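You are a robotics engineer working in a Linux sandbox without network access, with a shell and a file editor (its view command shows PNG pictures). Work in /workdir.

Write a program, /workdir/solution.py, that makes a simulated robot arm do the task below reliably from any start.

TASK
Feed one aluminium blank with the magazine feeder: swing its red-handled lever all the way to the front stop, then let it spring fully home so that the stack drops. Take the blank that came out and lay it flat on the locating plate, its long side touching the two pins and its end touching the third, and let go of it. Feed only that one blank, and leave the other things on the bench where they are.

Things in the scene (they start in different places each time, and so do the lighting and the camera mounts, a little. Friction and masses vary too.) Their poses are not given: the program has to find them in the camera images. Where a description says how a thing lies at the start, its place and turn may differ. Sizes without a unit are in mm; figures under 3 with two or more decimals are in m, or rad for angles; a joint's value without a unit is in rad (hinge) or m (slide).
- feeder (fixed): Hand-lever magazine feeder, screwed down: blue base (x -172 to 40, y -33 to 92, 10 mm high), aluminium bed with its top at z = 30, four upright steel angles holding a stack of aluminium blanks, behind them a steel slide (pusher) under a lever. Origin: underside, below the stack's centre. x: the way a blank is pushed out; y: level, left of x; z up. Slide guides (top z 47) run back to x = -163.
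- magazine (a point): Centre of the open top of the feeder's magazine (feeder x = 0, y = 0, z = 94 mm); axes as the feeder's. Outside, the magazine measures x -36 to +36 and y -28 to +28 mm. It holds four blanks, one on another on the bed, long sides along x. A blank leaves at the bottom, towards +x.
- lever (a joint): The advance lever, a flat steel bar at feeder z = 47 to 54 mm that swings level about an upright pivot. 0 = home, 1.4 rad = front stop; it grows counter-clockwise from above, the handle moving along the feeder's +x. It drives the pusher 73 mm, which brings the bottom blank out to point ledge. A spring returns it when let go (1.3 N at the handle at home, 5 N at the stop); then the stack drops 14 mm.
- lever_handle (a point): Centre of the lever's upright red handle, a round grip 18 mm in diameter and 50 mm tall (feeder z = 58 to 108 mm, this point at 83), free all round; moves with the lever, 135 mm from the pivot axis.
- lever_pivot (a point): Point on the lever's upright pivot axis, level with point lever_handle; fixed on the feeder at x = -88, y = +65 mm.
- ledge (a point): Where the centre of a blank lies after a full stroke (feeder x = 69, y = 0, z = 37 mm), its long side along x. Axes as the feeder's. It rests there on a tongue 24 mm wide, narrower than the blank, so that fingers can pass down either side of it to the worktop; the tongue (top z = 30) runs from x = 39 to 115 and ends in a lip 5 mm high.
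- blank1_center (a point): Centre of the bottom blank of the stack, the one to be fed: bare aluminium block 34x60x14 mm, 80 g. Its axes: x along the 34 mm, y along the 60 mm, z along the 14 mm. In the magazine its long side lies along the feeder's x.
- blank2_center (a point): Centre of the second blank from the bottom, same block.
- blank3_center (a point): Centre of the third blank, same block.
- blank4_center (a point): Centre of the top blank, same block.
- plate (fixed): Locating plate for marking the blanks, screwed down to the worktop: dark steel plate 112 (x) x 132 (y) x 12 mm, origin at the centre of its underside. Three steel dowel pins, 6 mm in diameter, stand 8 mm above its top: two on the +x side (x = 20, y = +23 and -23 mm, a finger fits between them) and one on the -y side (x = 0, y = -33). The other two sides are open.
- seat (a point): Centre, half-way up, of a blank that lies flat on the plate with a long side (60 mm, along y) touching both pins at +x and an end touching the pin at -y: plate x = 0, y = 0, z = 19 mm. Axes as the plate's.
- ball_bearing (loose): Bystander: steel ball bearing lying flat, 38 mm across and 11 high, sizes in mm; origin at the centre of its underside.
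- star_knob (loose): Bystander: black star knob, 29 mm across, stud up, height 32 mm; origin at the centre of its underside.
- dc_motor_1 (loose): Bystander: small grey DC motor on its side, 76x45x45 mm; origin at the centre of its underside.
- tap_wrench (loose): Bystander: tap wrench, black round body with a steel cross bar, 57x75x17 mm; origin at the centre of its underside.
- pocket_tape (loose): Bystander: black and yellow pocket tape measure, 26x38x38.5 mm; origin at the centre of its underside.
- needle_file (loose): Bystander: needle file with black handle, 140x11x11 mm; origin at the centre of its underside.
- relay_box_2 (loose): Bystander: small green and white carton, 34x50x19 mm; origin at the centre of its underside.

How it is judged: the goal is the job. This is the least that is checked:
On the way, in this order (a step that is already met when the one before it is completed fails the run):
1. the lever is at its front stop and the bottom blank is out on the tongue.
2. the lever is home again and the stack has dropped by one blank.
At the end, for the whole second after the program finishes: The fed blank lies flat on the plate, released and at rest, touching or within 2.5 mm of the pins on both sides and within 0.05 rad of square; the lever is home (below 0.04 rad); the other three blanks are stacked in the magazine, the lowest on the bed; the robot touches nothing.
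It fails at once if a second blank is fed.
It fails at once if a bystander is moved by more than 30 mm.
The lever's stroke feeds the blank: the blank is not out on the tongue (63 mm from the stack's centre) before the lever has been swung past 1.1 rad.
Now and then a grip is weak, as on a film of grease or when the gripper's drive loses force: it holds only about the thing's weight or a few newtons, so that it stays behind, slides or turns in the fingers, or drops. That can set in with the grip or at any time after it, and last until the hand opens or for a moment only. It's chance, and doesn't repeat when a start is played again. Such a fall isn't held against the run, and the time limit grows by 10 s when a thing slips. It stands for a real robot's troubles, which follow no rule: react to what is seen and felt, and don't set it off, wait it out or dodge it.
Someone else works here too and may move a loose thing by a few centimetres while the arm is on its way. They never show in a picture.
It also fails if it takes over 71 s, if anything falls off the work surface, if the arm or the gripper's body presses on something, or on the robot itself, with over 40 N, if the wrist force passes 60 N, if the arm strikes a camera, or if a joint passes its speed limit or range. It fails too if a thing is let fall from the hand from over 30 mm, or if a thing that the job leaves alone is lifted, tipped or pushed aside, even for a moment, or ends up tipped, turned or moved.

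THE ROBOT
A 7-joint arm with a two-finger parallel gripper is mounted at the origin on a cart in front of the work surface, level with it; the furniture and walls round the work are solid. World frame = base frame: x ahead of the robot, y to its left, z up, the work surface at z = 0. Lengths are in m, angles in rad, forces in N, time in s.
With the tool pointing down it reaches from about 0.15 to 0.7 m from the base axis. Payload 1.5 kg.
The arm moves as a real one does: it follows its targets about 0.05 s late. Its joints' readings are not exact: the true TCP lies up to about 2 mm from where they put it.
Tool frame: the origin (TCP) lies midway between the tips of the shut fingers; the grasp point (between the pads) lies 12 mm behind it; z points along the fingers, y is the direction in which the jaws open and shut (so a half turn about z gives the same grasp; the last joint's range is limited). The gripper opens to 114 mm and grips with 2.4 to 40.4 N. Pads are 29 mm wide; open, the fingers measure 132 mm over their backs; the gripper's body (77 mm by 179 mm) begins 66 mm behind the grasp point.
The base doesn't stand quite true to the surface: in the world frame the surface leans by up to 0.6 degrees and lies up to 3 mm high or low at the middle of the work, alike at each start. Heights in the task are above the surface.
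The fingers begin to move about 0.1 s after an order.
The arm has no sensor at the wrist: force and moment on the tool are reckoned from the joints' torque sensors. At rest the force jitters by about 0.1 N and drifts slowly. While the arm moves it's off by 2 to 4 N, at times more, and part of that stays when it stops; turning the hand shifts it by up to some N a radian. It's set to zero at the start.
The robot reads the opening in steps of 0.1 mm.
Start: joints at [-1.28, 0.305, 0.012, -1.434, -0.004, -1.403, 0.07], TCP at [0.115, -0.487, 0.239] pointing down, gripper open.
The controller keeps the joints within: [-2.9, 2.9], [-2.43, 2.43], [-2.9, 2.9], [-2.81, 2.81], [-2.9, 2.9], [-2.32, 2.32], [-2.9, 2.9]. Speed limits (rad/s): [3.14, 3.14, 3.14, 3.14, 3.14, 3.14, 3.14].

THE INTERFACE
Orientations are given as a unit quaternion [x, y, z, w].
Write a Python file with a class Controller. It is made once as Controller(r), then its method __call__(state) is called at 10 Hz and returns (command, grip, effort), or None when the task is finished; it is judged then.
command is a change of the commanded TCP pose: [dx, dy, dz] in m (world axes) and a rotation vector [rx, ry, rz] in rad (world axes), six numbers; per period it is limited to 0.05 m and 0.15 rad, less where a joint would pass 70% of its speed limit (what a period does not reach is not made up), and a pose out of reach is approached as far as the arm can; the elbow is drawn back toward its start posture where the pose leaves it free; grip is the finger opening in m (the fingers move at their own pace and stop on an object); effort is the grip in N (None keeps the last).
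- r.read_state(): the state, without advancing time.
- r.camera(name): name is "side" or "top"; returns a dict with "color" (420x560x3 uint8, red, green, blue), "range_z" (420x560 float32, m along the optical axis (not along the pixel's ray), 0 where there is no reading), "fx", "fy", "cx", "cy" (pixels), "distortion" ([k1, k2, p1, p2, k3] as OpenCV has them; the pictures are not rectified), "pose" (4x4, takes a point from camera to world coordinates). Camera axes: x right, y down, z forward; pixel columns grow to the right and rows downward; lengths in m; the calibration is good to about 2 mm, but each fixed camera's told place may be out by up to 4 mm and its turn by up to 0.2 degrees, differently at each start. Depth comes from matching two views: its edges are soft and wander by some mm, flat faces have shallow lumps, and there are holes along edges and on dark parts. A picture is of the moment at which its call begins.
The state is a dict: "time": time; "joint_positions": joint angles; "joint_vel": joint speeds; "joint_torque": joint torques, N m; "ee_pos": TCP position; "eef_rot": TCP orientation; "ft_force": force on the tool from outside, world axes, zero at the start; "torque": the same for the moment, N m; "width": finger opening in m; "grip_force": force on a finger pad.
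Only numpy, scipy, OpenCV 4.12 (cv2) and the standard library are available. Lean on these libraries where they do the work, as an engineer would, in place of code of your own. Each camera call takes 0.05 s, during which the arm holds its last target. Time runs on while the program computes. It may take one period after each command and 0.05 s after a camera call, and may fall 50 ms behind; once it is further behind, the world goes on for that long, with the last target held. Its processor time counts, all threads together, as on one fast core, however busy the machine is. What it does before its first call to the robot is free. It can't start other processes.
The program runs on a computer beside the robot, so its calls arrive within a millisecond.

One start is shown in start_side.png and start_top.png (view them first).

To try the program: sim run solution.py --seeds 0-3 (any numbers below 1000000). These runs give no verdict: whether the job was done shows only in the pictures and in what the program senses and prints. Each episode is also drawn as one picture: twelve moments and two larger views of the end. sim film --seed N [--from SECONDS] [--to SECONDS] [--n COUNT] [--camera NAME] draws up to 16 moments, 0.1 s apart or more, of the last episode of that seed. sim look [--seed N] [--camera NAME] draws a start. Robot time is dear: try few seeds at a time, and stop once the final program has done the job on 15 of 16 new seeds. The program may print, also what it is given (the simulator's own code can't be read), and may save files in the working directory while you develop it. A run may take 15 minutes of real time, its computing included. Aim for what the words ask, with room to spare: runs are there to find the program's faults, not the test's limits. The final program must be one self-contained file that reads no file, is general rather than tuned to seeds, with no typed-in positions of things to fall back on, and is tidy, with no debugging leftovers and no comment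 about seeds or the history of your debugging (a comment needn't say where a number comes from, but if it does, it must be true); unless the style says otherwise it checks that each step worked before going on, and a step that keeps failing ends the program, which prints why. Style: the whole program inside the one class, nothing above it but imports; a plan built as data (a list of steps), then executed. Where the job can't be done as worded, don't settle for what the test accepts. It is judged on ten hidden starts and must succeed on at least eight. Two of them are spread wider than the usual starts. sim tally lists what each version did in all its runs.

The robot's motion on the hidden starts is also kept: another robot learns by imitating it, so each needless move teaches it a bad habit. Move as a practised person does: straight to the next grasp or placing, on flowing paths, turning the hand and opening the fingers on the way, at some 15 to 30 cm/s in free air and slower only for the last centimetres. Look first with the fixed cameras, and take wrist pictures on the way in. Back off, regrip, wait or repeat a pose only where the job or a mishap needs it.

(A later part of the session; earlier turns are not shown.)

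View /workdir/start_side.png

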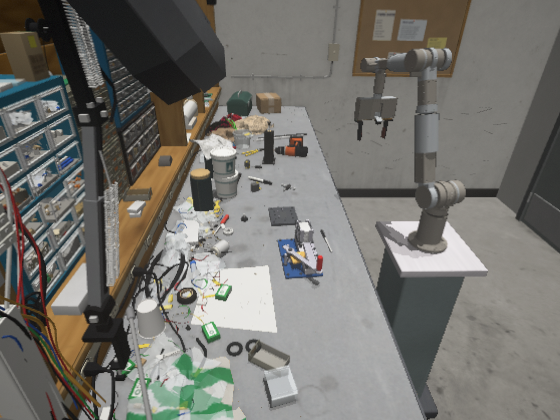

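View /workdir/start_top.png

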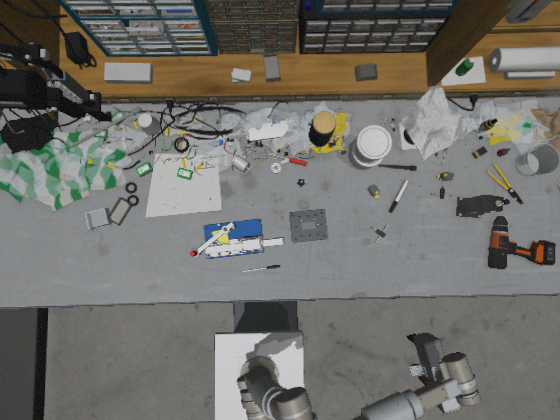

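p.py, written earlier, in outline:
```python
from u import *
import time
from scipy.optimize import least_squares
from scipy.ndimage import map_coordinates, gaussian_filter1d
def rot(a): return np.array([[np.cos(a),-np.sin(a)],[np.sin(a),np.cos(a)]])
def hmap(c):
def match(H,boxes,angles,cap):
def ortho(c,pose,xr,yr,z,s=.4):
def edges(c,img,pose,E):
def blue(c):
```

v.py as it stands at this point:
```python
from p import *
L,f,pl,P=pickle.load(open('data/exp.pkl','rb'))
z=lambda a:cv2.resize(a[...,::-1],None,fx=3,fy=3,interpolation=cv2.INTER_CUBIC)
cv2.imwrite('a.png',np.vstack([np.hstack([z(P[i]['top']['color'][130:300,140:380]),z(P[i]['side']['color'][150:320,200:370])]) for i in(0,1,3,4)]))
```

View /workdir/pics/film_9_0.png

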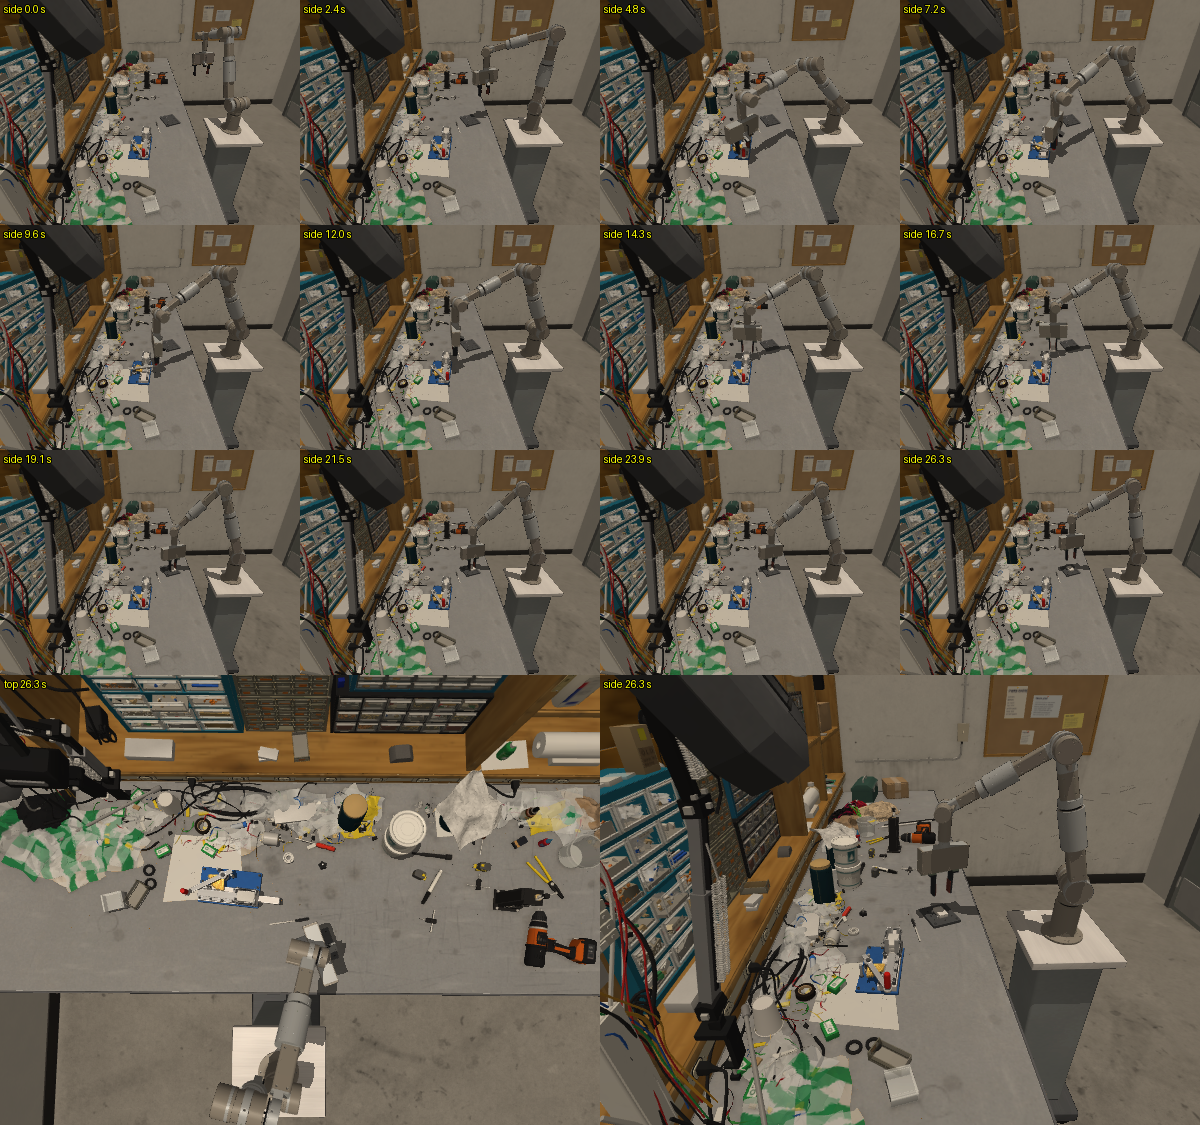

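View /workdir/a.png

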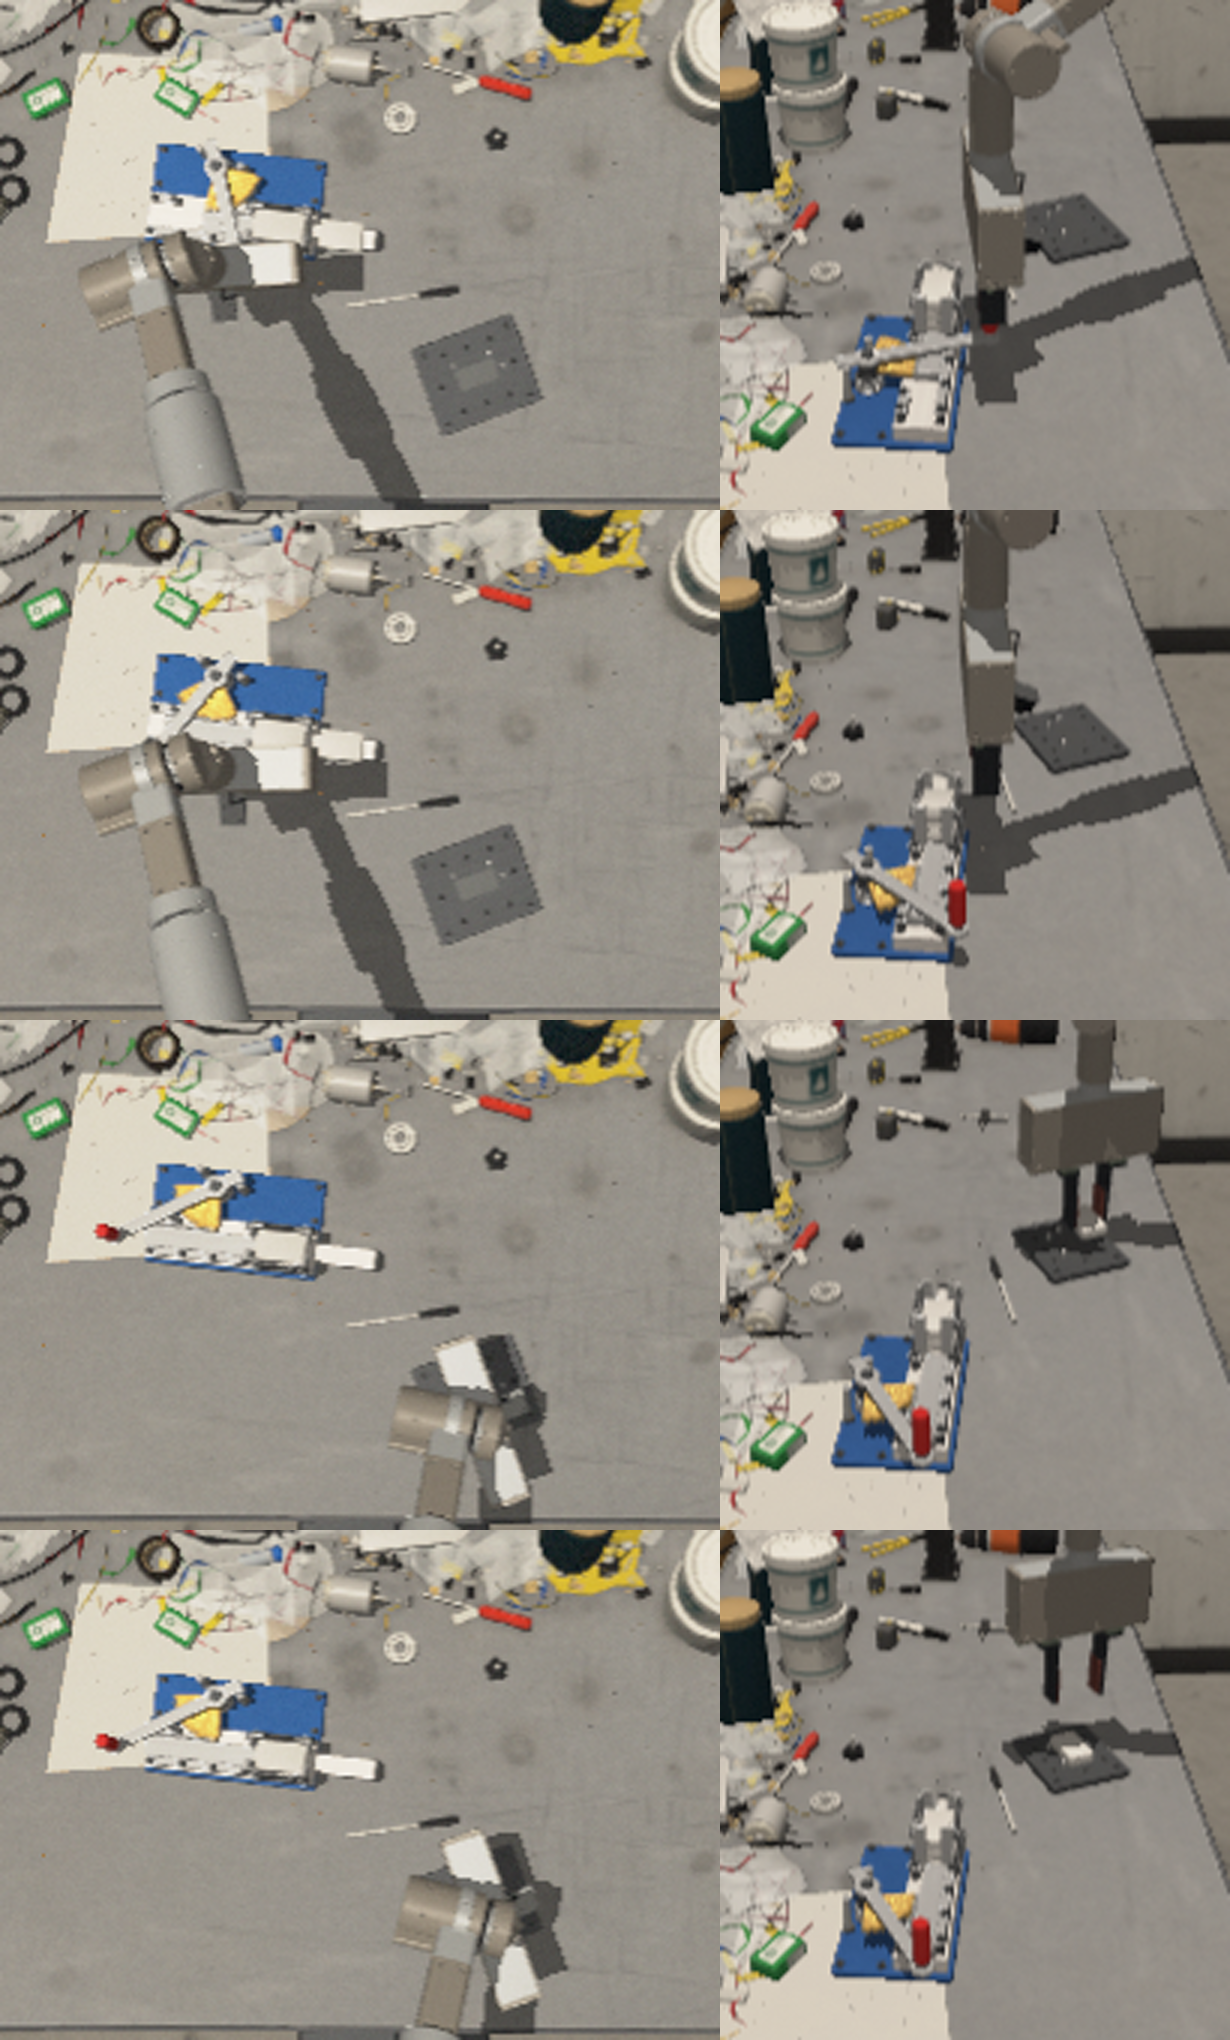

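```bash
cd /workdir; cat > solution.py <<'E'
from collections import Counter, namedtuple

import cv2
import numpy as np
from scipy import ndimage
from scipy.optimize import least_squares
from scipy.spatial.transform import Rotation


class Controller:
    """Feeds one blank with the lever and lays it against the pins of the plate.

    Lengths are in mm, angles in rad and forces in N. A pose is (x, y, yaw) on the bench;
    the hand's yaw is the direction in which its jaws open. Poses of things are kept as the
    top camera sees them, and `shift` takes them to where the arm finds them.
    """

    # `act` yields commands; `check` returns what is wrong, or None. After a failure the
    # steps of `remedy` are run and the plan is taken up again at the step named `resume`.
    Step = namedtuple("Step", "name act check remedy resume")
    # `offset` is the pose of the blank in the hand; `rise` is the TCP's height over its underside.
    Grasp = namedtuple("Grasp", "point yaw span offset rise")
    TRIES = 4

    # Shapes to look for: boxes (x0, x1, y0, y1, top), later ones drawn over earlier ones.
    FEEDER_SHAPE = [(-180, 125, -45, 100, 0), (-172, 40, -33, 92, 10), (39, 115, -12, 12, 30),
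                    (-163, -36, -26, 26, 45), (-135, -80, 20, 75, 45), (-36, 36, -28, 28, 88)]
    PLATE_SHAPE = [(-68, 68, -78, 78, 0), (-56, 56, -66, 66, 12)]
    BLANK_SHAPE = [(-25, 25, -38, 38, 0), (-17, 17, -30, 30, 14)]
    # Uncovered stretches of their outlines: (x0, y0, x1, y1), counter-clockwise.
    FEEDER_EDGES = [(40, 38, 40, 86), (34, 92, -55, 92), (-125, 92, -166, 92),
                    (-172, 86, -172, 35), (-160, -33, 34, -33)]
    PLATE_EDGES = [(56, -60, 56, 60), (50, 66, -50, 66), (-56, 60, -56, -60), (-50, -66, 50, -66)]
    BLANK_EDGES = [(17, -17, 17, 17), (13, 30, -13, 30), (-17, 26, -17, -26),
                   (-14, -30, -6, -30), (6, -30, 14, -30)]

    PIVOT = np.array([-88.0, 65.0])
    LEVER_LENGTH, LEVER_HOME, STROKE = 135.0, np.radians(212), 1.4
    HANDLE_WIDTH, HANDLE_Z, OVER_FEEDER = 18.0, 83.0, 135.0
    LEDGE, TONGUE_TOP = np.array([69.0, 0.0]), 30.0
    BLANK_WIDTH, BLANK_LENGTH, BLANK_HEIGHT = 34.0, 60.0, 14.0
    PLATE_TOP, PIN_TOP = 12.0, 20.0
    PINS = np.array([[20.0, 23.0], [20.0, -23.0], [0.0, -33.0]])
    BESIDE_PINS = np.array([-16.0, 8.0])    # where the blank comes down, in the plate's frame
    FREE_CORNER = np.array([-24.0, 28.0])   # where a badly held blank is laid for a new grasp

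    PERIOD = 0.1
    SPEED, ACCELERATION, TURN_RATE = 280.0, 700.0, 1.35
    WRIST_RANGE = 2.72
    EFFORT = 25.0
    GRIP_DEPTH = 9.5    # of the fingertips below the blank's top
    JAW_PLAY = 24.0     # opening beyond the width of the blank
    CELL = 4.0
    GRID = np.moveaxis(np.mgrid[100:860:CELL, -760:760:CELL], 0, -1)

    # ------------------------------------------------------------------ the plan

    def __init__(self, r):
        self.robot = r
        self.opening = 114.0
        self.trouble = None
        Step = self.Step
        free_lever = [
            Step("let go of the handle", self._let_go_of_handle, self._check_unfed, [], None)]
        fetch_blank = [
            Step("find the blank", self._release_and_look, self._check_graspable, [], None),
            Step("go to the blank", self._reach_blank, self._check_arrived, [], "find the blank")]
        plan = [
            Step("look", self._look, self._check_felt, [], None),
            Step("take the handle", self._take_handle, self._check_handle_held,
                 free_lever, "take the handle"),
            Step("swing the lever", self._swing_lever, self._check_fed,
                 free_lever, "take the handle"),
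            Step("let the lever home", self._leave_lever, self._check_reloaded, [], None),
            Step("grasp the blank", self._grasp_blank, self._check_blank_held,
                 fetch_blank, "grasp the blank"),
            Step("carry the blank", self._carry_blank, self._check_felt,
                 fetch_blank, "grasp the blank"),
            Step("seat the blank", self._seat_blank, self._check_felt,
                 fetch_blank, "grasp the blank"),
            Step("let go of the blank", self._release_and_look, self._check_seated,
                 fetch_blank, "grasp the blank"),
        ]
        self.commands = self._execute(plan)

    def __call__(self, state):
        self._sense(state)
        return next(self.commands, None)

    def _execute(self, plan):
        """Run the steps in turn; a failed step without a `resume` is simply repeated."""
        failures = Counter()
        index = 0
        while index < len(plan):
            step = plan[index]
            self.trouble = yield from step.act()
            problem = self.trouble or step.check()
            if not problem:
                index += 1
                continue
            failures[step.name] += 1
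            if failures[step.name] == self.TRIES:
                print(f"Stopping: '{step.name}' keeps failing: {problem}.")
                return False
            print(f"'{step.name}' failed at {self.time:.1f} s: {problem}.")
            if not (yield from self._execute(step.remedy)):
                return False
            index = [s.name for s in plan].index(step.resume or step.name)
        return True
E
cat > v.py <<'E'
from p import *
import p as pp
for i in range(8):
    d=load(i);c=d['top'][0];H=hmap(c);b=match(H,PL,np.radians(np.arange(-90,90,6)),.03)
    g=np.moveaxis(np.mgrid[:NX,:NY],0,-1)*CELL+[X0,Y0]
    H[np.linalg.norm(g-b[1:3],axis=2)<.1]=0
    print(b,match(H,PL,np.radians(np.arange(-90,90,6)),.03))
L,f,pl,P=pickle.load(open('data/exp0.pkl','rb'));F=pickle.load(open('data/fit.pkl','rb'))[0]
d=load(0);P=[{k:d[k][0] for k in('top','side')}]+P
for q in P:
    o=[]
    for cam,f in(('top',F[0]),('side',F[1])):
        h=cloud(q[cam])[...,2];h[q[cam]['range_z']==0]=np.nan
        for x0,x1,z in((-12,12,72),(4,20,72),(55,92,44)):
            l=np.mgrid[x0:x1:4,-6:7:4].reshape(2,-1).T/1000;uv=np.rint(proj(q[cam],np.c_[l@rot(f[2]).T+f[:2],np.full(len(l),z/1000)])).astype(int)
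            o.append(np.nanmedian(h[uv[:,1],uv[:,0]])*1000)
    print(np.round(o))
E
python3 v.py
```

```text
[ 0.0045  0.42   -0.124   0.3142] [ 0.0076  0.744   0.56   -0.1047]
[ 0.0041  0.612  -0.244  -0.1047] [0.0077 0.74   0.568  1.0472]
[ 0.0044  0.42   -0.332   0.2094] [ 0.0072  0.748   0.564  -0.1047]
[ 0.0041  0.492  -0.276   0.1047] [0.0074 0.748  0.552  1.2566]
[ 0.0046  0.644  -0.192  -0.3142] [0.0075 0.74   0.564  0.    ]
[ 0.0043  0.568  -0.272  -0.4189] [0.008  0.752  0.548  1.2566]
[ 0.0044  0.6    -0.336   0.3142] [ 0.0075  0.748   0.56   -0.1047]
[ 0.0041  0.436  -0.28   -0.4189] [ 0.0074  0.748   0.548  -0.1047]
[95. 95. 40. 78. 80. 77.]
[93. 94. 52. 76. 76. 76.]
[95. 95. 54. 79. 76. 55.]
[475. 466. 297.  66.  65.  58.]
[82. 82. 40. 65. 65. 55.]
[80. 79. 39. 66. 64. 51.]
```

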